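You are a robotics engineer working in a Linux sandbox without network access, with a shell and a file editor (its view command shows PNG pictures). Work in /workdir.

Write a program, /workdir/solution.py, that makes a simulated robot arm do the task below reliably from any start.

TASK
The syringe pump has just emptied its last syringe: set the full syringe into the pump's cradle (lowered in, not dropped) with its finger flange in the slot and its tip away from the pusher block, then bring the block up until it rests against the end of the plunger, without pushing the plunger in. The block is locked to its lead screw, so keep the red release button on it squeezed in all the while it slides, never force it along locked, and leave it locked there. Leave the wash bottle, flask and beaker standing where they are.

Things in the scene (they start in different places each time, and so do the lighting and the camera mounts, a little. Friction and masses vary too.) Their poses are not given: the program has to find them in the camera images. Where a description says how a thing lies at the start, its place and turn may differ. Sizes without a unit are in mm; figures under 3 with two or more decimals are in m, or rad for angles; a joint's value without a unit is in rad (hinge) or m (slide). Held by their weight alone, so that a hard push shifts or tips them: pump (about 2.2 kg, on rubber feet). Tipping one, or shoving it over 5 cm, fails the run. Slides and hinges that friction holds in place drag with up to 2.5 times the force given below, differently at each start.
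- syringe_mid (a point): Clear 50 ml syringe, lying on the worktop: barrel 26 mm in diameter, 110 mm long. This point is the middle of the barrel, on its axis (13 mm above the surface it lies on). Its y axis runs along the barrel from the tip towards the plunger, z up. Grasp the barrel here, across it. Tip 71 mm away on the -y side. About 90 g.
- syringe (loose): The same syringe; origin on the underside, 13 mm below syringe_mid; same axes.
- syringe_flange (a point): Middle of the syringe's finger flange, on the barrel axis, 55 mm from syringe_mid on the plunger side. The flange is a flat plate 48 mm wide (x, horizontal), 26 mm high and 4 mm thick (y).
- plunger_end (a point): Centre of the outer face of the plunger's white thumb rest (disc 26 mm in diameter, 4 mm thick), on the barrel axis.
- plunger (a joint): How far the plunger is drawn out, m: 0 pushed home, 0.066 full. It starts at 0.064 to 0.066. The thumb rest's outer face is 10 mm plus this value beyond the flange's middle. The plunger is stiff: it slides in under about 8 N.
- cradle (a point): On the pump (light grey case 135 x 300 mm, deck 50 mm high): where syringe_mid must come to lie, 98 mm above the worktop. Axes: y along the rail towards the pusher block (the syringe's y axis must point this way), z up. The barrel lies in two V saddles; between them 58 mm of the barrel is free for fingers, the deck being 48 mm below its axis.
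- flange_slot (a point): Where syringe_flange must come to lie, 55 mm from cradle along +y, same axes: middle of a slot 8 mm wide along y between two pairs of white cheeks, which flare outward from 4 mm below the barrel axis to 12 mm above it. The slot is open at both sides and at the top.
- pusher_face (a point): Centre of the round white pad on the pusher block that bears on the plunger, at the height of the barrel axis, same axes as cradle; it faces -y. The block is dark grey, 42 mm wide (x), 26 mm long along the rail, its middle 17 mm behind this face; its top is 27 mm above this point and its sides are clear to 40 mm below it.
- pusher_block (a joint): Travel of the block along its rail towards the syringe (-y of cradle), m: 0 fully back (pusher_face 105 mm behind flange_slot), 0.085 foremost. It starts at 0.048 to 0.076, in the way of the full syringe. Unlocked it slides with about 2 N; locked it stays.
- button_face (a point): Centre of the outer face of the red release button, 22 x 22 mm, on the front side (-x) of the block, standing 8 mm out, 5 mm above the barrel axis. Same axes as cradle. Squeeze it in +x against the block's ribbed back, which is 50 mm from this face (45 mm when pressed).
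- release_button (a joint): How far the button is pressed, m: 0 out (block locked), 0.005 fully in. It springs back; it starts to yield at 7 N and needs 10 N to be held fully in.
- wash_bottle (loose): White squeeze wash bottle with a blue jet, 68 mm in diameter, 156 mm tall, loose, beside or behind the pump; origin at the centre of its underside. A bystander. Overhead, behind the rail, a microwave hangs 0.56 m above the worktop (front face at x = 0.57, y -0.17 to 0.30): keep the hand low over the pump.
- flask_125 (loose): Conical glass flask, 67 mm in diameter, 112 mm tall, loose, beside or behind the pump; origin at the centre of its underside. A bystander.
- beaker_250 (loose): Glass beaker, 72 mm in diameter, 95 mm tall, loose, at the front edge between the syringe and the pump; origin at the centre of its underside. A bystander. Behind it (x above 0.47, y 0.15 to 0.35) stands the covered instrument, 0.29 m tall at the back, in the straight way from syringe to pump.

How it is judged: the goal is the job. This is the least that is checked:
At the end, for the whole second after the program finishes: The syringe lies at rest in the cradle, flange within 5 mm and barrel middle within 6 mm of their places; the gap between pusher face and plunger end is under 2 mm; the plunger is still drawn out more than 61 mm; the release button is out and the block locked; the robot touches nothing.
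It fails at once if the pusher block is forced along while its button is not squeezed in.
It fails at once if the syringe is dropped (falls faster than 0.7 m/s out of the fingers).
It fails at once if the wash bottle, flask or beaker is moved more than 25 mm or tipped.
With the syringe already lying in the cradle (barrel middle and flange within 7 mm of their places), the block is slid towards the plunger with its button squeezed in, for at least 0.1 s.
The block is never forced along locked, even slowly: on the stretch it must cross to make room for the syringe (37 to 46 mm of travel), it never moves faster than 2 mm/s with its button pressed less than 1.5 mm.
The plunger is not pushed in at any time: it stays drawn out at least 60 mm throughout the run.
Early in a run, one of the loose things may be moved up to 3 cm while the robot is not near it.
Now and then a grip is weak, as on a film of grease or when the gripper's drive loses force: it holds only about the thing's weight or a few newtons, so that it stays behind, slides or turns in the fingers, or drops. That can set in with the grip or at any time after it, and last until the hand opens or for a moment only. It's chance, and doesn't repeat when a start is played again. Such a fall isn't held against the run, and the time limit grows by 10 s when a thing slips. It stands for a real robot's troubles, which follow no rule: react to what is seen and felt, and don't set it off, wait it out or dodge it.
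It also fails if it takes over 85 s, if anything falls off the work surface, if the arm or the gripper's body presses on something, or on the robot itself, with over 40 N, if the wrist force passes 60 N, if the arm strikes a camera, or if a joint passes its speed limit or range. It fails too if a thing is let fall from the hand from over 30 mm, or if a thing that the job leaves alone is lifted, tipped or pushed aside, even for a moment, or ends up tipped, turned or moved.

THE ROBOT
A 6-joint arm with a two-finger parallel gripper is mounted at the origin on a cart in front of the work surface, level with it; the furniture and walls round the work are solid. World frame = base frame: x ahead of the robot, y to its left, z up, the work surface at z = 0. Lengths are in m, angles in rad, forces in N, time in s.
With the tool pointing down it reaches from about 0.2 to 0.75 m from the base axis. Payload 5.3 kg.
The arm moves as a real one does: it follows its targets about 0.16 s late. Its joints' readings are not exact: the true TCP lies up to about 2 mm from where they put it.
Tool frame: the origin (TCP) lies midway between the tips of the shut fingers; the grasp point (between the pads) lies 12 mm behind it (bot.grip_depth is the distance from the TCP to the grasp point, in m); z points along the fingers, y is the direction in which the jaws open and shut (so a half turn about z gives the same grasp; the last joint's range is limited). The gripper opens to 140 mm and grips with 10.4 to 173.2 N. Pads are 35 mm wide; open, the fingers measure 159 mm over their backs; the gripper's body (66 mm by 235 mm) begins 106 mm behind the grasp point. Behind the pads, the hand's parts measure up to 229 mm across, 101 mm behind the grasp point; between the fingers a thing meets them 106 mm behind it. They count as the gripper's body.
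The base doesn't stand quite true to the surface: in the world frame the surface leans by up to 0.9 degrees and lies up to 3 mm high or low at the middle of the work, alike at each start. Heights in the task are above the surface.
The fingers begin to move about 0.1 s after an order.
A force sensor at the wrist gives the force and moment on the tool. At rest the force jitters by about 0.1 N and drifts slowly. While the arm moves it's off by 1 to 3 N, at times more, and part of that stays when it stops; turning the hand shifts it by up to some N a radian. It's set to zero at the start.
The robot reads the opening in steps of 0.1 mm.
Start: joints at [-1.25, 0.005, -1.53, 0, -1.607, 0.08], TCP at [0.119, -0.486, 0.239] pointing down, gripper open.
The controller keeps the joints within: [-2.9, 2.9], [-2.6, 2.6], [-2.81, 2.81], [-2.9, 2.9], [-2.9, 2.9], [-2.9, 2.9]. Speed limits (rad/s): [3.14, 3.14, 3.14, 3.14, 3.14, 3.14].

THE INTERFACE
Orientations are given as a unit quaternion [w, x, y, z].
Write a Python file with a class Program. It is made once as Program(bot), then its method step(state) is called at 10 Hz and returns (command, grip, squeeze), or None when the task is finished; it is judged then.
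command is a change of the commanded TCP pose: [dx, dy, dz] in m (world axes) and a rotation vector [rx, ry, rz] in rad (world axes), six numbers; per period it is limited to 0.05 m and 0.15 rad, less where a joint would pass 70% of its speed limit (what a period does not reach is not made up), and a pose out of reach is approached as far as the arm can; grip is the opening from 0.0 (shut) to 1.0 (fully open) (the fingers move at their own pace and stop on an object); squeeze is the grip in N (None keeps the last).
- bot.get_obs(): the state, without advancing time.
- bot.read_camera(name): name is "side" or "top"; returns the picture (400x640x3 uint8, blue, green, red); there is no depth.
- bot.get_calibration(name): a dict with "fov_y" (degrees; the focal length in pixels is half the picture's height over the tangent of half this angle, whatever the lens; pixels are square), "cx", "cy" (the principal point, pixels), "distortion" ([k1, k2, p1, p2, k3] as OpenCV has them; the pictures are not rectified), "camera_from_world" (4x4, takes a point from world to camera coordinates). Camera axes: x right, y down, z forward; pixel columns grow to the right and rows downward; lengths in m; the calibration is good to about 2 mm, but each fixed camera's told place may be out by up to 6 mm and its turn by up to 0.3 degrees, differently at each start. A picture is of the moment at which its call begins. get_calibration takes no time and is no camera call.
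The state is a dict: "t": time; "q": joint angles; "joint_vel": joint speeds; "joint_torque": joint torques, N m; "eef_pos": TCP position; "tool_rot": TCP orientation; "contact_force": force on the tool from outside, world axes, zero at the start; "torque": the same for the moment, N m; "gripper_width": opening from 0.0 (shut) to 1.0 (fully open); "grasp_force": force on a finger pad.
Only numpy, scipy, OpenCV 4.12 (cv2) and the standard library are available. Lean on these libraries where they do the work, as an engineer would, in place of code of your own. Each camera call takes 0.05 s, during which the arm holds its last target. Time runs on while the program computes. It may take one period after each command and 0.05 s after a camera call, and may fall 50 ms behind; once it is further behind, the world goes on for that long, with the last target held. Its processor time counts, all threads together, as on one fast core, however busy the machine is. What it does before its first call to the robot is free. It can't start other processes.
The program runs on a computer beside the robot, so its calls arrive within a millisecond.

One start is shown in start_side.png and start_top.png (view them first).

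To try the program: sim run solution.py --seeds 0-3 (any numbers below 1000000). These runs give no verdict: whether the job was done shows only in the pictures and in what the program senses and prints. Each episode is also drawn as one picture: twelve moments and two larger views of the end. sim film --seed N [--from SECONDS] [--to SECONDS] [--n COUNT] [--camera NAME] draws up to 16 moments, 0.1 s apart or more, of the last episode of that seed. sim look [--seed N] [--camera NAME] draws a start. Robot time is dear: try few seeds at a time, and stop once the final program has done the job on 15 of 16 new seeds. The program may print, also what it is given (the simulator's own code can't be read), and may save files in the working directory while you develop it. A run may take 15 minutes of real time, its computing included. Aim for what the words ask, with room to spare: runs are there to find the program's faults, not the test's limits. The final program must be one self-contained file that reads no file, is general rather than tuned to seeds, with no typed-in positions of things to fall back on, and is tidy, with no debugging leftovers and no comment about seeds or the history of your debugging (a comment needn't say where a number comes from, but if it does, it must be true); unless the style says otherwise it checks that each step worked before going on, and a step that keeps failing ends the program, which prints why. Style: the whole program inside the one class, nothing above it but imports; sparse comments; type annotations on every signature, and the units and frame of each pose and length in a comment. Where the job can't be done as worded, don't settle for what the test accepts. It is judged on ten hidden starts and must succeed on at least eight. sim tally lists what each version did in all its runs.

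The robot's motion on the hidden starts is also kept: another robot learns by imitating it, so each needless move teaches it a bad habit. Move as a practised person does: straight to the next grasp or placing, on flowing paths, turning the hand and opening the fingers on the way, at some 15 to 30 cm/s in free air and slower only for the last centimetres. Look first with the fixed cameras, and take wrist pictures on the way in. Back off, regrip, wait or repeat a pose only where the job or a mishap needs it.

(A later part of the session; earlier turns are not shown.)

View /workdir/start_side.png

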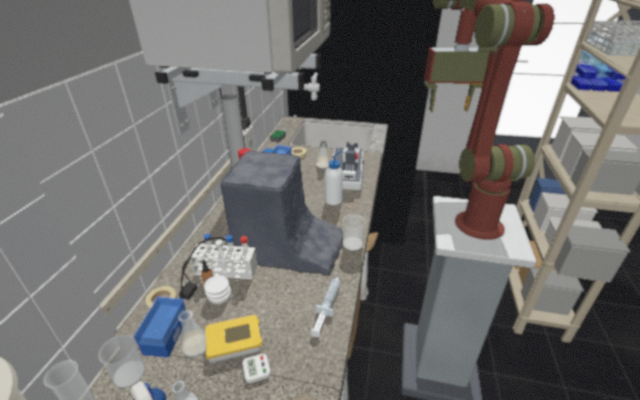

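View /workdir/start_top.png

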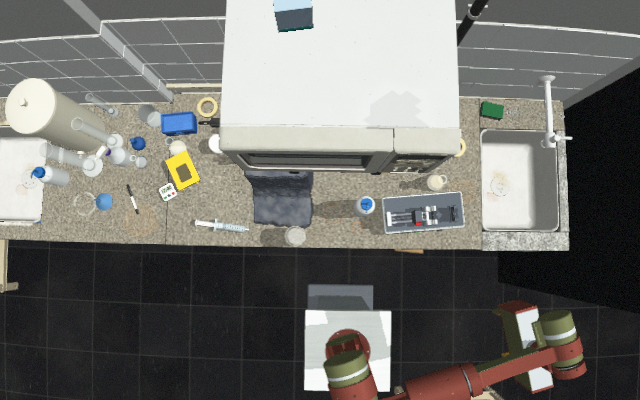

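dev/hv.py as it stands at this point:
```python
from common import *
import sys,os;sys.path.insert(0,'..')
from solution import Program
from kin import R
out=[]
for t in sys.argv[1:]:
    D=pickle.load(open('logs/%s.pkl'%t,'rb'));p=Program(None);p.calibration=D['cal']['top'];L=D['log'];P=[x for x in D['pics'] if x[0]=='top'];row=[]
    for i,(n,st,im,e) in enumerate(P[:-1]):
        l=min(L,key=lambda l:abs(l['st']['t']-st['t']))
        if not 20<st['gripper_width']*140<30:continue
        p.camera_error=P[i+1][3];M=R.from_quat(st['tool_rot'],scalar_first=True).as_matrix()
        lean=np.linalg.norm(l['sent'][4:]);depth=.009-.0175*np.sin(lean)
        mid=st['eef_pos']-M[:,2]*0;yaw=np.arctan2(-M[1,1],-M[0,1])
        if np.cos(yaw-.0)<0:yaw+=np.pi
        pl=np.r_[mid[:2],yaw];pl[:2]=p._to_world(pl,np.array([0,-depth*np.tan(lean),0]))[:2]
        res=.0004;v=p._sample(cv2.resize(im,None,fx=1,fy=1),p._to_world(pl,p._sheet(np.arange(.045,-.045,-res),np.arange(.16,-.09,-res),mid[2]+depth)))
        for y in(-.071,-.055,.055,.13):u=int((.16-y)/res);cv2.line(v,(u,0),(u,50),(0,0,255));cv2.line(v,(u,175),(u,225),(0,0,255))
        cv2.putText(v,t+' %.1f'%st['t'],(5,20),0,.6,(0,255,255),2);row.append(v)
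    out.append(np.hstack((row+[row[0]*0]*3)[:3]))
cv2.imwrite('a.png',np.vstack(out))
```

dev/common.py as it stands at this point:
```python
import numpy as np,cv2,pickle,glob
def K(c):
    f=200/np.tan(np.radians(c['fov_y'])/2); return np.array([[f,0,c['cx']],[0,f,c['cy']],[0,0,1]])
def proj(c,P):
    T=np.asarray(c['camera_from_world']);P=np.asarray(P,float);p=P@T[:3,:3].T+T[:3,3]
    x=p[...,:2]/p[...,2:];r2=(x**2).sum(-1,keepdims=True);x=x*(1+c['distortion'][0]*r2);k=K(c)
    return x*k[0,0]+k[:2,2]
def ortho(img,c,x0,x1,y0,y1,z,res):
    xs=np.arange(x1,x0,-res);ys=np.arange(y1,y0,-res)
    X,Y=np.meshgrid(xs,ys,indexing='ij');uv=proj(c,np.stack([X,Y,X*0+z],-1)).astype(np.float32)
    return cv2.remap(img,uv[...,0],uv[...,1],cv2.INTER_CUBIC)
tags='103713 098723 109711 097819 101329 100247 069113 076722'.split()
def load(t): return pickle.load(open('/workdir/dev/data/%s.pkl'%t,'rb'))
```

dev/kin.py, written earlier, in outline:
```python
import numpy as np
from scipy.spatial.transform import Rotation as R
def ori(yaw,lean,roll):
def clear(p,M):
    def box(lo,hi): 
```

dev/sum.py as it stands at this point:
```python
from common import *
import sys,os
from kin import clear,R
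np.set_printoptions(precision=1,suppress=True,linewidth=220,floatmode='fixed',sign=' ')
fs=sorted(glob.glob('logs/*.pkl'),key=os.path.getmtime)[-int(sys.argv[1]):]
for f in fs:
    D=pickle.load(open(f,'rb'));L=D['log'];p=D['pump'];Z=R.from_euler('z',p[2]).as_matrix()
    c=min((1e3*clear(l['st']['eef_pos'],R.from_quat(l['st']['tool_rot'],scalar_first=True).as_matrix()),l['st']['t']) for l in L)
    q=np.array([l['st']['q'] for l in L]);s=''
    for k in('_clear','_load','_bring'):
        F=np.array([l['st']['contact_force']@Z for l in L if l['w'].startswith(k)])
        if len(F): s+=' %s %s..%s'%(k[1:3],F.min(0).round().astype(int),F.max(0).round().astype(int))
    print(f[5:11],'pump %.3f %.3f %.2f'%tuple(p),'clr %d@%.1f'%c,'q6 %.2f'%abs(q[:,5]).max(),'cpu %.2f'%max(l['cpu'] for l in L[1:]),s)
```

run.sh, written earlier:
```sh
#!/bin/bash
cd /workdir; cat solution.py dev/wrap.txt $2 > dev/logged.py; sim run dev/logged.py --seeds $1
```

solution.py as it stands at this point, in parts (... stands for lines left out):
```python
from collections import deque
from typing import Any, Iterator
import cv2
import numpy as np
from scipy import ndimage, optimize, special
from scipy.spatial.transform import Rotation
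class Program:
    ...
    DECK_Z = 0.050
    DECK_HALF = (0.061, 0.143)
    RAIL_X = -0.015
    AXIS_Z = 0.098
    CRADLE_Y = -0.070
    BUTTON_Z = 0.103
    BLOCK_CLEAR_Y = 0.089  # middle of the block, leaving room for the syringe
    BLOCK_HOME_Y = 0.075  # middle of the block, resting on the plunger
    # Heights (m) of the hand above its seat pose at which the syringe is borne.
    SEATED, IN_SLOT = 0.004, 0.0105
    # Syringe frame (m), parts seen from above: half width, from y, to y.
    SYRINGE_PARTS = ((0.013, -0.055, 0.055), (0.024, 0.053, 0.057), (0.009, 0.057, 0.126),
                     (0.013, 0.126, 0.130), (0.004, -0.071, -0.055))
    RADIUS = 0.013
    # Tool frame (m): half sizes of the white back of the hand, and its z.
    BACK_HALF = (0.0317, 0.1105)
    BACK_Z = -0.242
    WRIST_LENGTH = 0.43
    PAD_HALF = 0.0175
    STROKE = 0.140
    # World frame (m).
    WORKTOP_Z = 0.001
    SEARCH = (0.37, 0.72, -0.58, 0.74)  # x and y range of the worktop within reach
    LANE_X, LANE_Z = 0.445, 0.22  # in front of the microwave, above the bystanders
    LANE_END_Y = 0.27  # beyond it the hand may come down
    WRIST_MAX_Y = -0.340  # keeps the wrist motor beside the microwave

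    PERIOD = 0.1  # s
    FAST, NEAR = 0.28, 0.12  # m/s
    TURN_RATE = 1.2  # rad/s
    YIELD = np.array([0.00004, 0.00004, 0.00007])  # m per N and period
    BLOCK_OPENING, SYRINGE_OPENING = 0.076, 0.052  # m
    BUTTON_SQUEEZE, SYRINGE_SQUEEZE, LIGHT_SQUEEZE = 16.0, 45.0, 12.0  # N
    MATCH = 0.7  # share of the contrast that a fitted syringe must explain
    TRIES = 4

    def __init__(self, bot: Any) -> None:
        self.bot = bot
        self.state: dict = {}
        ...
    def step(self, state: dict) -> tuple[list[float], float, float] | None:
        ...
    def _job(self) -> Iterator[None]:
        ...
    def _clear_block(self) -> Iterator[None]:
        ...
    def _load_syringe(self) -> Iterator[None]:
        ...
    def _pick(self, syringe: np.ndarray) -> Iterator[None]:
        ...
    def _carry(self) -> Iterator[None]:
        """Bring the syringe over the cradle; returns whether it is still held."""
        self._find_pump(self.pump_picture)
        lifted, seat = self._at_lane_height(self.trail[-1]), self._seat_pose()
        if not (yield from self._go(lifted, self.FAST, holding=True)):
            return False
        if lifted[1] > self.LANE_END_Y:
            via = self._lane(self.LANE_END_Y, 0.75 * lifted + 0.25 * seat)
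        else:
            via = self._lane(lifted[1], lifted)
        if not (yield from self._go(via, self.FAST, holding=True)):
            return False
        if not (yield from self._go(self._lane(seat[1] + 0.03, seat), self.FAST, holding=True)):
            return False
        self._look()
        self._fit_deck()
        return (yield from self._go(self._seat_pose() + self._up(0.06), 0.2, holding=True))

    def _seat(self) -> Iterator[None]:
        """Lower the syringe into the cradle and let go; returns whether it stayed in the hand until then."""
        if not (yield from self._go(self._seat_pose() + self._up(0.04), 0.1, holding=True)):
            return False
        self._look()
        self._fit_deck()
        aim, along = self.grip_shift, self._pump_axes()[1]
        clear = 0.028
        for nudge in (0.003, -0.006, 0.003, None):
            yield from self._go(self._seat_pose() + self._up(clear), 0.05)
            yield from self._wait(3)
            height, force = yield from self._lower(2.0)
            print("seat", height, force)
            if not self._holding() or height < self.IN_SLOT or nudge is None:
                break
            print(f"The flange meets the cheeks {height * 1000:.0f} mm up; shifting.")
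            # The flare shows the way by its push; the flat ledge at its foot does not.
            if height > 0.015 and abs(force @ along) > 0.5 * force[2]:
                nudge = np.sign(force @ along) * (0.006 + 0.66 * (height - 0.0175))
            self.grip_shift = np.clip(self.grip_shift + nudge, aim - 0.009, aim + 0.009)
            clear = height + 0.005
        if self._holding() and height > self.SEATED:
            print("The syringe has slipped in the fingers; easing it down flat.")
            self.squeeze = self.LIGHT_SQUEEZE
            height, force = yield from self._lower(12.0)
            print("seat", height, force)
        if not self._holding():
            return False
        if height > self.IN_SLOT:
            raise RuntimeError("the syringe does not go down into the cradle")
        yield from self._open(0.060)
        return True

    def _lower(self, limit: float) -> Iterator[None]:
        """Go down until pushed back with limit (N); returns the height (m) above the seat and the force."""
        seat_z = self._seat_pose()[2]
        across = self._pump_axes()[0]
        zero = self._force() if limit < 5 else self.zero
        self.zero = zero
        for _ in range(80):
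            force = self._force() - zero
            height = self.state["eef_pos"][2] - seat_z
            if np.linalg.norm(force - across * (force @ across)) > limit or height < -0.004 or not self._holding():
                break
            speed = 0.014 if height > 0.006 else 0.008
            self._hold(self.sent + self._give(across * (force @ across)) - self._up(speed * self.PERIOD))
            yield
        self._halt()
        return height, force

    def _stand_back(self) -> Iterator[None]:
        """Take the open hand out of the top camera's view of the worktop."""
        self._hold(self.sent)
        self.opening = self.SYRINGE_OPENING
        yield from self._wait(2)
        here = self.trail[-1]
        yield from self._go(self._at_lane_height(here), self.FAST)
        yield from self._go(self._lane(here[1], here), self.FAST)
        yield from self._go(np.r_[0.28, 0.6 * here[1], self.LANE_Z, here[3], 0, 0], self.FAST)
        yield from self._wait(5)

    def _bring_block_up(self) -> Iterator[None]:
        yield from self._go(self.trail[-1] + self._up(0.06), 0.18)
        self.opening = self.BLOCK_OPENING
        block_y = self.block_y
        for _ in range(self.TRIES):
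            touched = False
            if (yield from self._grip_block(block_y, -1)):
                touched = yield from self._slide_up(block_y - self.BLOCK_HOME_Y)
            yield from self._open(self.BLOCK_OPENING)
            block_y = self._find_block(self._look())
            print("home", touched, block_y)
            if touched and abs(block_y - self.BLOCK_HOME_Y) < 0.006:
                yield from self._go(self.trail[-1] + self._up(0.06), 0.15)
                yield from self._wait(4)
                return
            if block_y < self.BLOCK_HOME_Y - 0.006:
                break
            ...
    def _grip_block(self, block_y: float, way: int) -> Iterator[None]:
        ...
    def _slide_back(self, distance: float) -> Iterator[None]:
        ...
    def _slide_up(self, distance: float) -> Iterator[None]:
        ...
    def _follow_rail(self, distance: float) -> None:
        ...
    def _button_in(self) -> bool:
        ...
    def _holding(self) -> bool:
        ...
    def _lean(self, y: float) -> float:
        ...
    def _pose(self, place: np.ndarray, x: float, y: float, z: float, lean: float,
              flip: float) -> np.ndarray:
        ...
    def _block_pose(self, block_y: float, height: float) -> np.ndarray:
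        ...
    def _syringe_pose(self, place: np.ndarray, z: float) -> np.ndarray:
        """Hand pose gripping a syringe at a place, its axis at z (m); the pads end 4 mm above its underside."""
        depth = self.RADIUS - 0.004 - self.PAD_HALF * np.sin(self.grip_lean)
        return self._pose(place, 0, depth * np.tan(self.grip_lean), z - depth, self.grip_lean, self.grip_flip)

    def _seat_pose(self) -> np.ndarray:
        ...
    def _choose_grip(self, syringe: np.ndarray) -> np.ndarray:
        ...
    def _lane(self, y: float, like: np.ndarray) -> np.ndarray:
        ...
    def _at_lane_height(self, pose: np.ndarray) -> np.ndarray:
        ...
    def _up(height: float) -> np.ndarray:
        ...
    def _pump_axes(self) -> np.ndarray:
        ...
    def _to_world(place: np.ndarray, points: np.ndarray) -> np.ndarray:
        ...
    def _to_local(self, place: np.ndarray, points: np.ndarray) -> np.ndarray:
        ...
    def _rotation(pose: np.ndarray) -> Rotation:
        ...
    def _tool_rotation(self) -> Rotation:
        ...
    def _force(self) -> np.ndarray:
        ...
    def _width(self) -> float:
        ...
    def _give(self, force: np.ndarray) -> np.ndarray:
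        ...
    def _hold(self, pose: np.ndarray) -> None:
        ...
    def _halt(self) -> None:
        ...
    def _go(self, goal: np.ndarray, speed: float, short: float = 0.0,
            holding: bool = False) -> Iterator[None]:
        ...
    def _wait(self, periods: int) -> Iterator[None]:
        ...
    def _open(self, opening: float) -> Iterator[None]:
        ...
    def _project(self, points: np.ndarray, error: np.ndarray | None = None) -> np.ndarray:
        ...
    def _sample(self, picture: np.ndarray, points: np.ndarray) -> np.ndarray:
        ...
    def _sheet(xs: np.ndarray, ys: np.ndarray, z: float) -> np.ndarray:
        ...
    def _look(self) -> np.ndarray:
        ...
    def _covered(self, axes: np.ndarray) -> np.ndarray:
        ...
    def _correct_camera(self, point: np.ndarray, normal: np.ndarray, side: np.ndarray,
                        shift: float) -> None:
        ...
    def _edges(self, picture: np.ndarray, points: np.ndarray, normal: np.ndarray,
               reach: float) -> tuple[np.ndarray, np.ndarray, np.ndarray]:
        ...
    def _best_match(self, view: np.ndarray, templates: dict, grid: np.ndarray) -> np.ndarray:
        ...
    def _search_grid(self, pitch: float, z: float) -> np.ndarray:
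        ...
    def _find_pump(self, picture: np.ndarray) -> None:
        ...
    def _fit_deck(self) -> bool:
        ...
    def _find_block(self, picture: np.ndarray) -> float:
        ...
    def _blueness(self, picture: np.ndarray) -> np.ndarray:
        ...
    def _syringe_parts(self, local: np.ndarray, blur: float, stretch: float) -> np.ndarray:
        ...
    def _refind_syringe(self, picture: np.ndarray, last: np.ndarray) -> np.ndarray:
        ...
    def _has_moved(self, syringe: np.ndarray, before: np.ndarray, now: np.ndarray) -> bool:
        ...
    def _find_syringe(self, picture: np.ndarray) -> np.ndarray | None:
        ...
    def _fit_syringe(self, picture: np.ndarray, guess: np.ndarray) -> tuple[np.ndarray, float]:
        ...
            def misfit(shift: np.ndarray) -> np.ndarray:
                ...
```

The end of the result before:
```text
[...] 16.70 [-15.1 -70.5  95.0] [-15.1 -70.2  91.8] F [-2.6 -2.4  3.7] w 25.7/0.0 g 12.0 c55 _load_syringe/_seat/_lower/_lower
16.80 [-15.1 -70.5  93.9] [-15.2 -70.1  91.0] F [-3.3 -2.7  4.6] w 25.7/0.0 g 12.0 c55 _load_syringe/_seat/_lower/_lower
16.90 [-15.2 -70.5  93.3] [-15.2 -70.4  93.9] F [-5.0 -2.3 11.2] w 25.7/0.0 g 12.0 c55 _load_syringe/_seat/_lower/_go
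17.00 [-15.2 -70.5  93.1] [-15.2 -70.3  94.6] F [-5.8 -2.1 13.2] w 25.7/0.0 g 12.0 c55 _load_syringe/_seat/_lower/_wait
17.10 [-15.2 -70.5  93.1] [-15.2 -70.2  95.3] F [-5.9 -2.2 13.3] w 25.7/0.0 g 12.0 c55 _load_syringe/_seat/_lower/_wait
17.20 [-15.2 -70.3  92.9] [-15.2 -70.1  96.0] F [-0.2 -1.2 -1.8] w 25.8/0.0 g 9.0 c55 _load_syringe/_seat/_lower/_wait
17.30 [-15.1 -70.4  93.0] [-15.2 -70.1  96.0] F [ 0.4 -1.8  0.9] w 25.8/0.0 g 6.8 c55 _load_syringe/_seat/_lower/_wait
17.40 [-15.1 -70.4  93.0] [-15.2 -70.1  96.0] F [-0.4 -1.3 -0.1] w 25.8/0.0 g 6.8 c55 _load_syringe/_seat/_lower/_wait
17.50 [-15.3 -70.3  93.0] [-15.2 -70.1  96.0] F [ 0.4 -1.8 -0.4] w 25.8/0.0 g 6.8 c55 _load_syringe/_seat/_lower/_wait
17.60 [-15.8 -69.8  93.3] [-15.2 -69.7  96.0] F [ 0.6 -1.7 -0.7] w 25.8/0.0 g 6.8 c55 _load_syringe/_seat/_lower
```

```bash
cd /workdir/dev; python3 hv.py 097819 100247 076722; python3 - <<'E'
from common import *
from kin import R
np.set_printoptions(precision=2,suppress=True,linewidth=220)
for t in ('097819','100247','109711'):
  D=pickle.load(open('logs/%s.pkl'%t,'rb'));print(t,[(round(l['st']['t'],1),round(l['st']['grasp_force'])) for l in D['log'] if 20<l['st']['gripper_width']*140<27 and abs(l['st']['grasp_force']-45)>3 and abs(l['st']['grasp_force']-12)>1])
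  L=[l for l in D['log'] if '_lower' in l['w'] or '_seat' in l['w']];Z=R.from_euler('z',L[0]['pump'][2]).as_matrix();zs=[l['st'] for l in L if .108<l['st']['eef_pos'][2]<.118][:6]
  F0=np.mean([z['contact_force'] for z in zs],0);M0=np.mean([z['torque'] for z in zs],0)
  for l in L[10:]:
    st=l['st'];F=(st['contact_force']-F0)@Z;M=(st['torque']-M0)@Z
    if F[2]>2.2 and st['t']<20.1:print('%.2f z %.1f'%(st['t'],st['eef_pos'][2]*1e3),F,M,'ry %.3f'%((M[0]-.262*F[1])/F[2]))
E
```

View /workdir/dev/a.png

```text
097819 [(11.2, 25)]
16.50 z 101.2 [1.31 0.6  2.81] [ 0.28 -0.49 -0.09] ry 0.045
16.60 z 100.8 [ 0.89 -0.21  3.84] [ 0.03 -0.36 -0.06] ry 0.021
16.70 z 100.7 [ 0.08 -0.83  3.87] [-0.06 -0.16 -0.02] ry 0.040
16.80 z 100.7 [-2.   -0.8   3.42] [-0.09  0.41  0.06] ry 0.036
17.00 z 100.8 [ 1.97 -5.93  2.29] [-1.62 -0.63 -0.08] ry -0.028
19.10 z 100.4 [-0.75 -2.75  4.07] [-0.57  0.15  0.06] ry 0.038
19.20 z 99.6 [-0.8  -2.4   6.59] [-0.37  0.18  0.02] ry 0.039
19.30 z 98.7 [-1.23 -2.42  7.03] [-0.39  0.29  0.02] ry 0.035
19.40 z 97.7 [-1.65 -2.83  6.83] [-0.4   0.36  0.04] ry 0.050
19.50 z 96.7 [-1.72 -2.65  6.24] [-0.38  0.42  0.04] ry 0.050
19.60 z 95.7 [-2.05 -2.53  6.62] [-0.36  0.47  0.05] ry 0.045
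19.70 z 94.7 [-1.8  -2.03  7.21] [-0.34  0.53  0.05] ry 0.026
19.80 z 94.0 [-3.08 -1.84 10.67] [-0.24  0.77  0.01] ry 0.022
19.90 z 93.8 [-4.8  -0.72 17.25] [-0.05  1.27 -0.03] ry 0.008
20.00 z 93.7 [-5.44 -0.29 18.72] [ 0.    1.4  -0.03] ry 0.004
100247 [(16.2, 7), (17.2, 9), (17.3, 7), (17.4, 7), (17.5, 7), (17.6, 7), (17.7, 7), (17.8, 7), (17.9, 7), (18.0, 7), (18.1, 7), (18.2, 7)]
16.60 z 96.2 [-1.9  -0.56  5.06] [0.07 0.65 0.13] ry 0.043
16.70 z 95.0 [-2.71 -0.77  4.76] [0.   0.77 0.14] ry 0.043
16.80 z 93.9 [-3.38 -1.09  5.6 ] [-0.04  0.83  0.14] ry 0.043
16.90 z 93.3 [-5.12 -0.68 12.2 ] [0.15 1.35 0.06] ry 0.027
17.00 z 93.1 [-5.88 -0.55 14.19] [0.16 1.56 0.04] ry 0.021
17.10 z 93.1 [-6.   -0.64 14.29] [0.15 1.57 0.06] ry 0.023
109711 []
16.52 z 91.7 [0.25 0.39 4.87] [0.15 0.08 0.13] ry 0.010
16.62 z 91.7 [-0.84  0.92  7.53] [0.26 0.3  0.17] ry 0.003
16.72 z 91.7 [-0.64  0.91  7.63] [0.26 0.28 0.16] ry 0.003
16.82 z 91.7 [-0.73  0.82  7.61] [0.26 0.3  0.16] ry 0.006
16.92 z 91.7 [-0.65  0.85  7.57] [0.27 0.29 0.16] ry 0.006
17.02 z 91.7 [-0.67  0.87  7.6 ] [0.27 0.31 0.17] ry 0.005
17.12 z 91.7 [-0.67  0.94  7.58] [0.27 0.3  0.16] ry 0.003
17.22 z 91.7 [-0.72  0.88  7.61] [0.27 0.3  0.17] ry 0.005
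17.32 z 91.7 [-0.75  0.87  7.55] [0.26 0.3  0.15] ry 0.005
17.42 z 91.7 [-0.72  0.91  7.57] [0.27 0.29 0.17] ry 0.004
17.52 z 91.7 [-0.7   0.84  7.62] [0.26 0.29 0.16] ry 0.006
17.62 z 91.7 [-0.76  0.86  7.56] [0.26 0.3  0.16] ry 0.005
17.72 z 91.7 [-0.7   0.84  7.55] [0.27 0.3  0.17] ry 0.006
17.82 z 91.7 [-0.61  0.79  7.45] [0.27 0.3  0.16] ry 0.008
17.92 z 91.7 [-0.76  0.78  7.6 ] [0.26 0.29 0.17] ry 0.008
18.02 z 91.7 [-0.77  0.81  7.57] [0.26 0.29 0.18] ry 0.006
18.12 z 91.7 [-0.68  0.9   7.63] [0.26 0.29 0.22] ry 0.004
18.22 z 91.7 [-0.71  0.99  7.71] [0.26 0.3  0.25] ry -0.000
18.32 z 91.7 [-0.6   1.01  7.65] [0.27 0.29 0.28] ry 0.000
18.42 z 91.6 [ 0.67 -0.09 11.06] [ 0.   -0.11  0.31] ry 0.002
18.52 z 91.6 [ 0.74 -1.81 12.58] [-0.52 -0.11  0.33] ry -0.004
18.62 z 91.6 [-0.11 -3.14 13.77] [-0.82  0.08  0.37] ry 0.000
18.72 z 91.6 [-0.04 -3.08 13.74] [-0.82  0.08  0.37] ry -0.001
18.82 z 91.6 [ 0.01 -3.09 13.79] [-0.83  0.08  0.37] ry -0.001
18.92 z 91.6 [-0.09 -3.08 13.84] [-0.82  0.08  0.37] ry -0.001
19.02 z 91.6 [-0.05 -3.05 13.76] [-0.82  0.08  0.37] ry -0.001
19.12 z 91.6 [-0.05 -3.07 13.84] [-0.81  0.08  0.37] ry -0.001
19.22 z 91.6 [-0.06 -3.08 13.71] [-0.82  0.08  0.37] ry -0.001
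19.32 z 91.6 [ 0.01 -3.02 13.88] [-0.82  0.08  0.37] ry -0.002
19.42 z 91.6 [-0.06 -3.05 13.75] [-0.82  0.08  0.36] ry -0.002
19.52 z 91.6 [ 0.01 -2.97 13.72] [-0.79  0.07  0.28] ry -0.001
19.62 z 91.6 [-0.27 -2.87 13.69] [-0.75  0.07  0.25] ry 0.000
19.72 z 91.6 [-0.04 -2.84 13.71] [-0.72  0.07  0.21] ry 0.002
19.82 z 91.6 [-0.09 -2.68 13.66] [-0.69  0.07  0.18] ry 0.001
19.92 z 91.6 [ 1.04 -0.32 13.62] [-0.09 -0.28  0.16] ry -0.000
20.02 z 91.6 [ 2.25  1.78 13.65] [ 0.46 -0.55  0.12] ry -0.000
```

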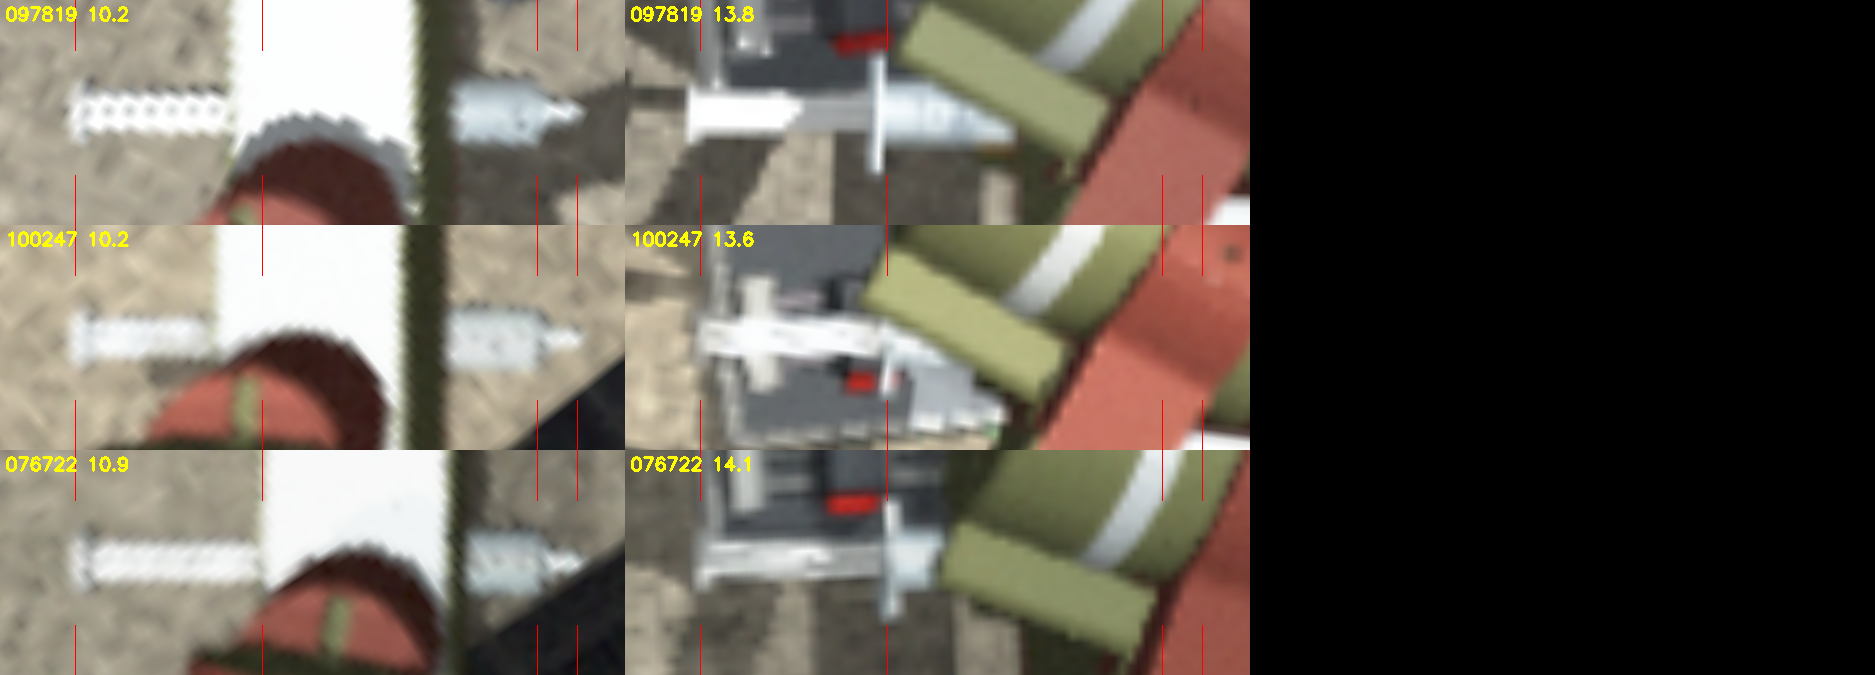

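```bash
cd /workdir; cat > dev/edit4.py <<'E'
s=open('solution.py').read()
def rep(a,b):
    global s
    assert a in s,a
    s=s.replace(a,b)
rep("= 16.0, 45.0, 12.0","= 16.0, 35.0, 12.0")
a=s.index("    def _seat(self)");b=s.index("    def _stand_back(")
s=s[:a]+'''    def _seat(self) -> Iterator[None]:
        """Lower the syringe into the cradle and let go; returns whether it stayed in the hand until then."""
        yield from self._wait(2)
        self._look()
        self._fit_deck()
        yield from self._go(self._seat_pose() + self._up(0.05), 0.1)
        height = yield from self._lower(press=False)
        if self._holding() and height > self.SEATED and abs(height - self.LEDGE) > 0.0015:
            print(f"The syringe touches {height * 1000:.0f} mm early; easing it down flat.")
            height = yield from self._lower(press=True)
        if self._holding() and height > self.SEATED:
            print(f"The syringe stays {height * 1000:.0f} mm high; feeling for the slot.")
            yield from self._centre_flange()
            height = yield from self._lower(press=True)
        if not self._holding():
            return False
        if height > self.LEDGE - 0.002:
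            raise RuntimeError("the syringe does not go down into the cradle")
        yield from self._open(0.060)
        return True

    def _lower(self, press: bool) -> Iterator[None]:
        """Go down until the syringe touches; returns the height (m) above the seat pose.
        With press, go on in a light grip so that a syringe that has turned in it lies down flat."""
        seat_z, across = self._seat_pose()[2], self._pump_axes()[0]
        recent = deque([self._force()], maxlen=6)
        if press:
            self.squeeze = self.LIGHT_SQUEEZE
        for _ in range(100):
            height = self.state["eef_pos"][2] - seat_z
            if not press:
                self.zero = np.median(recent, axis=0)
                recent.append(self._force())
            force = self._force() - self.zero
            limit = 11 if press and height > self.SEATED else 2.2 if height < 0.03 else 3.5
            if force[2] > limit or np.linalg.norm(force) > limit + 4 or height < -0.004 or not self._holding():
                break
            fastest = 0.016 if press else 0.07
            speed = np.clip(3 * (self.sent[2] - seat_z - 0.014), 0.014 if height > 0.006 else 0.009, fastest)
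            sideways = force * [1, 1, 0] if press else across * (force @ across)
            self._hold(self.sent + self._give(sideways) - self._up(speed * self.PERIOD))
            yield
        print("seat", height, force)
        self._halt()
        return height

    def _centre_flange(self) -> Iterator[None]:
        """Lift the syringe clear, feel the cheeks on both sides of the flange and go midway."""
        along = self._pump_axes()[1]
        self.squeeze = self.SYRINGE_SQUEEZE
        yield from self._feel(np.array([0, 0, 1.0]), 0.002, 0.015, 15)
        yield from self._wait(4)
        self.zero = self._force()
        first = yield from self._feel(along, 0.008, 0.005, 1.8)
        second = yield from self._feel(-along, 0.014, 0.005, 1.8)
        print("walls", self._to_local(self.pump, first), self._to_local(self.pump, second))
        middle = self.sent.copy()
        middle[:3] += along * ((first - second) @ along) / 2
        self._hold(middle)
        yield from self._wait(8)

    def _feel(self, way: np.ndarray, reach: float, speed: float, limit: float) -> Iterator[None]:
        """Move in a world direction for reach (m) or until opposed by limit (N); returns the TCP (m)."""
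        start = self.state["eef_pos"]
        for _ in range(50):
            if (self.state["eef_pos"] - start) @ way > reach or (self.zero - self._force()) @ way > limit:
                break
            self._hold(self.sent + np.r_[way * speed * self.PERIOD, 0, 0, 0])
            yield
        self._halt()
        return self.state["eef_pos"]

'''+s[b:]
rep("    # Heights (m) of the hand above its seat pose at which the syringe is borne.\n    SEATED, IN_SLOT = 0.004, 0.0105\n","    # Heights (m) of the hand above its seat pose: syringe in the saddles, flange on a cheek's ledge.\n    SEATED, LEDGE = 0.0038, 0.0132\n")
rep("self._pose(place, 0, depth * np.tan(self.grip_lean), z - depth,","self._pose(place, 0, self.GRIP_Y + depth * np.tan(self.grip_lean), z - depth,")
rep("    RADIUS = 0.013\n","    RADIUS = 0.013\n    GRIP_Y = 0.004  # the drawn plunger puts the balance point behind the barrel's middle\n")
rep("self._go(self._seat_pose() + self._up(0.06), 0.2, holding=True)","self._go(self._seat_pose() + self._up(0.065), 0.2, holding=True)")
rep('''        yield from self._wait(2)
        self._look()
        self._fit_deck()
        yield from self._go(self._seat_pose() + self._up(0.05), 0.1)
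''','''        yield from self._go(self._seat_pose() + self._up(0.051), 0.07)
        self._look()
        self._fit_deck()
        yield from self._go(self._seat_pose() + self._up(0.037), 0.07)
''')
open('solution.py','w').write(s)
E
python3 dev/edit4.py; cat >> dev/sum.py <<'E'
    w=[(round(l['st']['t'],1),round(l['st']['grasp_force'])) for a,l in zip(L,L[1:]) if l['op']==0 and ('_slide' in l['w'] or '_carry' in l['w'] or '_seat' in l['w']) and min(abs(l['st']['grasp_force']-g) for g in (12,16,35))>2.5]
    if w: print('     weak',w[:14],len(w))
E
dev/run.sh 21-32 | grep -v -e drawn -e corr -e '  grip ' -e printed; cd dev; python3 sum.py 12
```

```text
seed 21: ran (25.41 s, 0.06 s of it while the program computed)
  peaks (forces smoothed over 0.04 s; joint_speed as a share of its limit): {'wrist_N': 10.85, 'joint_speed': 0.29}
    tag 071868
    seat 0.0017104776293910134 [-2.82717661 -0.39262326  4.09464814]
    home True 0.07550000000000001
    Done at 24.1 s.
seed 22: ran (25.23 s, 0.08 s of it while the program computed)
  peaks (forces smoothed over 0.04 s; joint_speed as a share of its limit): {'wrist_N': 10.53, 'joint_speed': 0.33}
    tag 087483
    seat 0.0018014980697558525 [-3.4612191  -1.03253305  4.75990884]
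    home True 0.07600000000000001
    Done at 23.9 s.
seed 23: stopped at 9.33 s: the force at the wrist passed 60 N (9.33 s, 0.07 s of it while the program computed)
  peaks (forces smoothed over 0.04 s; joint_speed as a share of its limit): {'wrist_N': 64.97, 'joint_speed': 0.26}
    tag 056219
seed 24: ran (25.46 s, 0.11 s of it while the program computed)
  peaks (forces smoothed over 0.04 s; joint_speed as a share of its limit): {'wrist_N': 8.87, 'joint_speed': 0.28}
    tag 109562
    seat 0.0007481510441857686 [-2.35470995 -0.42679184  3.32623639]
    home True 0.07550000000000001
    Done at 24.2 s.
seed 25: ran (24.9 s, 0.05 s of it while the program computed)
  peaks (forces smoothed over 0.04 s; joint_speed as a share of its limit): {'wrist_N': 10.08, 'joint_speed': 0.3}
    tag 064069
    seat 0.0018611218507892935 [-3.10216705  0.38402834  4.66899862]
    home True 0.07450000000000001
    Done at 23.6 s.
seed 26: ran (25.15 s)
  peaks (forces smoothed over 0.04 s; joint_speed as a share of its limit): {'wrist_N': 11.35, 'joint_speed': 0.31}
    tag 093146
    seat 0.0017828988587405142 [-2.31968106 -1.4394078   4.6437976 ]
    home True 0.07700000000000001
    Done at 23.9 s.
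seed 27: ran (23.45 s)
  peaks (forces smoothed over 0.04 s; joint_speed as a share of its limit): {'wrist_N': 9.72, 'joint_speed': 0.3}
    tag 058230
    seat 0.0019225852107294938 [-1.84181726  0.3436473   7.93488006]
    home True 0.07650000000000001
    Done at 22.1 s.
seed 28: ran (24.55 s)
  peaks (forces smoothed over 0.04 s; joint_speed as a share of its limit): {'wrist_N': 12.07, 'joint_speed': 0.3}
    tag 088860
    seat 0.0003014234477634742 [-3.00102304  0.70167982  9.87945327]
    home True 0.07350000000000001
    Done at 23.2 s.
seed 29: ran (25.7 s, 0.05 s of it while the program computed)
  peaks (forces smoothed over 0.04 s; joint_speed as a share of its limit): {'wrist_N': 10.06, 'joint_speed': 0.28}
    tag 092594
    seat 0.0010385774912160806 [0.89772966 0.43192852 4.5151394 ]
    home True 0.07350000000000001
    Done at 24.4 s.
seed 30: ran (25.35 s)
  peaks (forces smoothed over 0.04 s; joint_speed as a share of its limit): {'wrist_N': 9.93, 'joint_speed': 0.3}
    tag 083906
    seat 0.0017987583956048658 [-3.67728586 -0.87559114  6.34234693]
    home True 0.07450000000000001
    Done at 24.1 s.
seed 31: ran (35.35 s, 0.05 s of it while the program computed)
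  peaks (forces smoothed over 0.04 s; joint_speed as a share of its limit): {'wrist_N': 23.28, 'joint_speed': 0.33}
    tag 083263
    The syringe is not in the hand at 10.8 s; looking for it.
    seat 0.00904129624358313 [-2.42824329 -0.75166997  7.3483135 ]
    The syringe touches 9 mm early; easing it down flat.
    seat 0.0042662183542477305 [-4.47796095  0.66175134 17.73845155]
    The syringe stays 4 mm high; feeling for the slot.
    walls [-0.01727859 -0.06414673  0.09878799] [-0.01531104 -0.0682137   0.09931063]
    seat 0.004167028223176203 [ 3.29231159  4.07399871 18.29480286]
    home True 0.07400000000000001
    Done at 34.0 s.
seed 32: ran (31.8 s, 0.05 s of it while the program computed)
  peaks (forces smoothed over 0.04 s; joint_speed as a share of its limit): {'wrist_N': 20.41, 'joint_speed': 0.25}
    tag 093916
    seat 0.0159200955899923 [-0.14099946  3.30542303  3.38242817]
    The syringe touches 16 mm early; easing it down flat.
    seat 0.008188259121301777 [-4.40318802 -0.45533083 14.83532912]
    The syringe stays 8 mm high; feeling for the slot.
    walls [-0.01601697 -0.0569377   0.10126298] [-0.01613829 -0.06761107  0.10118743]
    seat 0.003085470838501553 [-4.33193493  3.26664748  4.88020629]
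    home True 0.07600000000000001
    Done at 30.5 s.
12 run
056219 pump 0.541 -0.350 -0.03 clr 25@6.4 q6 2.39 cpu 0.13  cl [-9 -4 -8]..[ 4  1  6] lo [-3 -3 -3]..[ 2  3  3]
071868 pump 0.514 -0.327 0.07 clr 24@6.2 q6 2.63 cpu 0.12  cl [-9 -3 -6]..[ 5  1  5] lo [-4 -2 -4]..[ 3  3  6] br [ -9  -2 -10]..[ 5  5  6]
109562 pump 0.539 -0.172 0.08 clr 26@14.9 q6 2.23 cpu 0.11  cl [-8 -3 -4]..[ 5  2  2] lo [-3 -2 -5]..[ 2  2  5] br [-8 -1 -9]..[ 4  6  6]
087483 pump 0.529 -0.293 0.14 clr 23@6.4 q6 2.59 cpu 0.13  cl [-9 -5 -7]..[ 6  2  5] lo [-6 -2 -4]..[ 2  3  7] br [-10  -2  -8]..[ 4  7  5]
064069 pump 0.481 -0.345 0.05 clr 27@5.8 q6 2.28 cpu 0.10  cl [-8 -4 -6]..[ 5  2  3] lo [-3 -2 -5]..[ 3  2  4] br [-9 -2 -6]..[ 5  6  4]
     weak [(10.5, 30), (10.6, 30), (10.7, 30), (10.8, 30), (10.9, 30), (11.0, 30), (11.1, 30), (11.2, 30), (11.3, 30), (11.4, 30), (11.5, 30), (11.6, 30), (11.7, 30), (11.8, 30)] 61
058230 pump 0.463 -0.175 0.04 clr 13@11.2 q6 1.80 cpu 0.09  cl [-8 -4 -8]..[ 6  3  1] lo [-3 -3 -4]..[  1   3  10] br [-9 -1 -6]..[ 5  7  2]
088860 pump 0.528 -0.205 -0.06 clr 29@13.1 q6 2.43 cpu 0.10  cl [-7 -5 -7]..[ 4  1  5] lo [-4 -2 -3]..[  3   2  12] br [-6 -2 -7]..[ 4  6  4]
093146 pump 0.523 -0.287 0.16 clr 22@18.8 q6 2.29 cpu 0.10  cl [-9 -4 -7]..[ 5  1  5] lo [-5 -2 -5]..[ 2  3  6] br [-10  -1  -8]..[ 4  7  5]
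092594 pump 0.517 -0.315 0.02 clr 26@6.2 q6 2.18 cpu 0.10  cl [-8 -4 -7]..[ 5  1  4] lo [-4 -3 -4]..[ 2  2  7] br [-11  -4  -7]..[ 3  6  4]
083906 pump 0.498 -0.239 0.01 clr 26@14.4 q6 2.21 cpu 0.09  cl [-9 -2 -9]..[ 5  1  5] lo [-5 -3 -3]..[ 1  2  9] br [-9 -2 -5]..[ 6  5  3]
093916 pump 0.508 -0.352 0.03 clr 26@6.3 q6 2.25 cpu 0.10  cl [-9 -5 -9]..[ 2  1  5] lo [-6 -2 -4]..[  2   5  20] br [-10  -2 -13]..[ 5  8  7]
083263 pump 0.487 -0.235 0.08 clr 26@19.3 q6 2.27 cpu 0.10  cl [-8 -5 -7]..[ 5  1  5] lo [-6 -8 -5]..[  3   3  23] br [-10  -3  -4]..[ 5  6  3]
     weak [(16.2, 20)] 1
```

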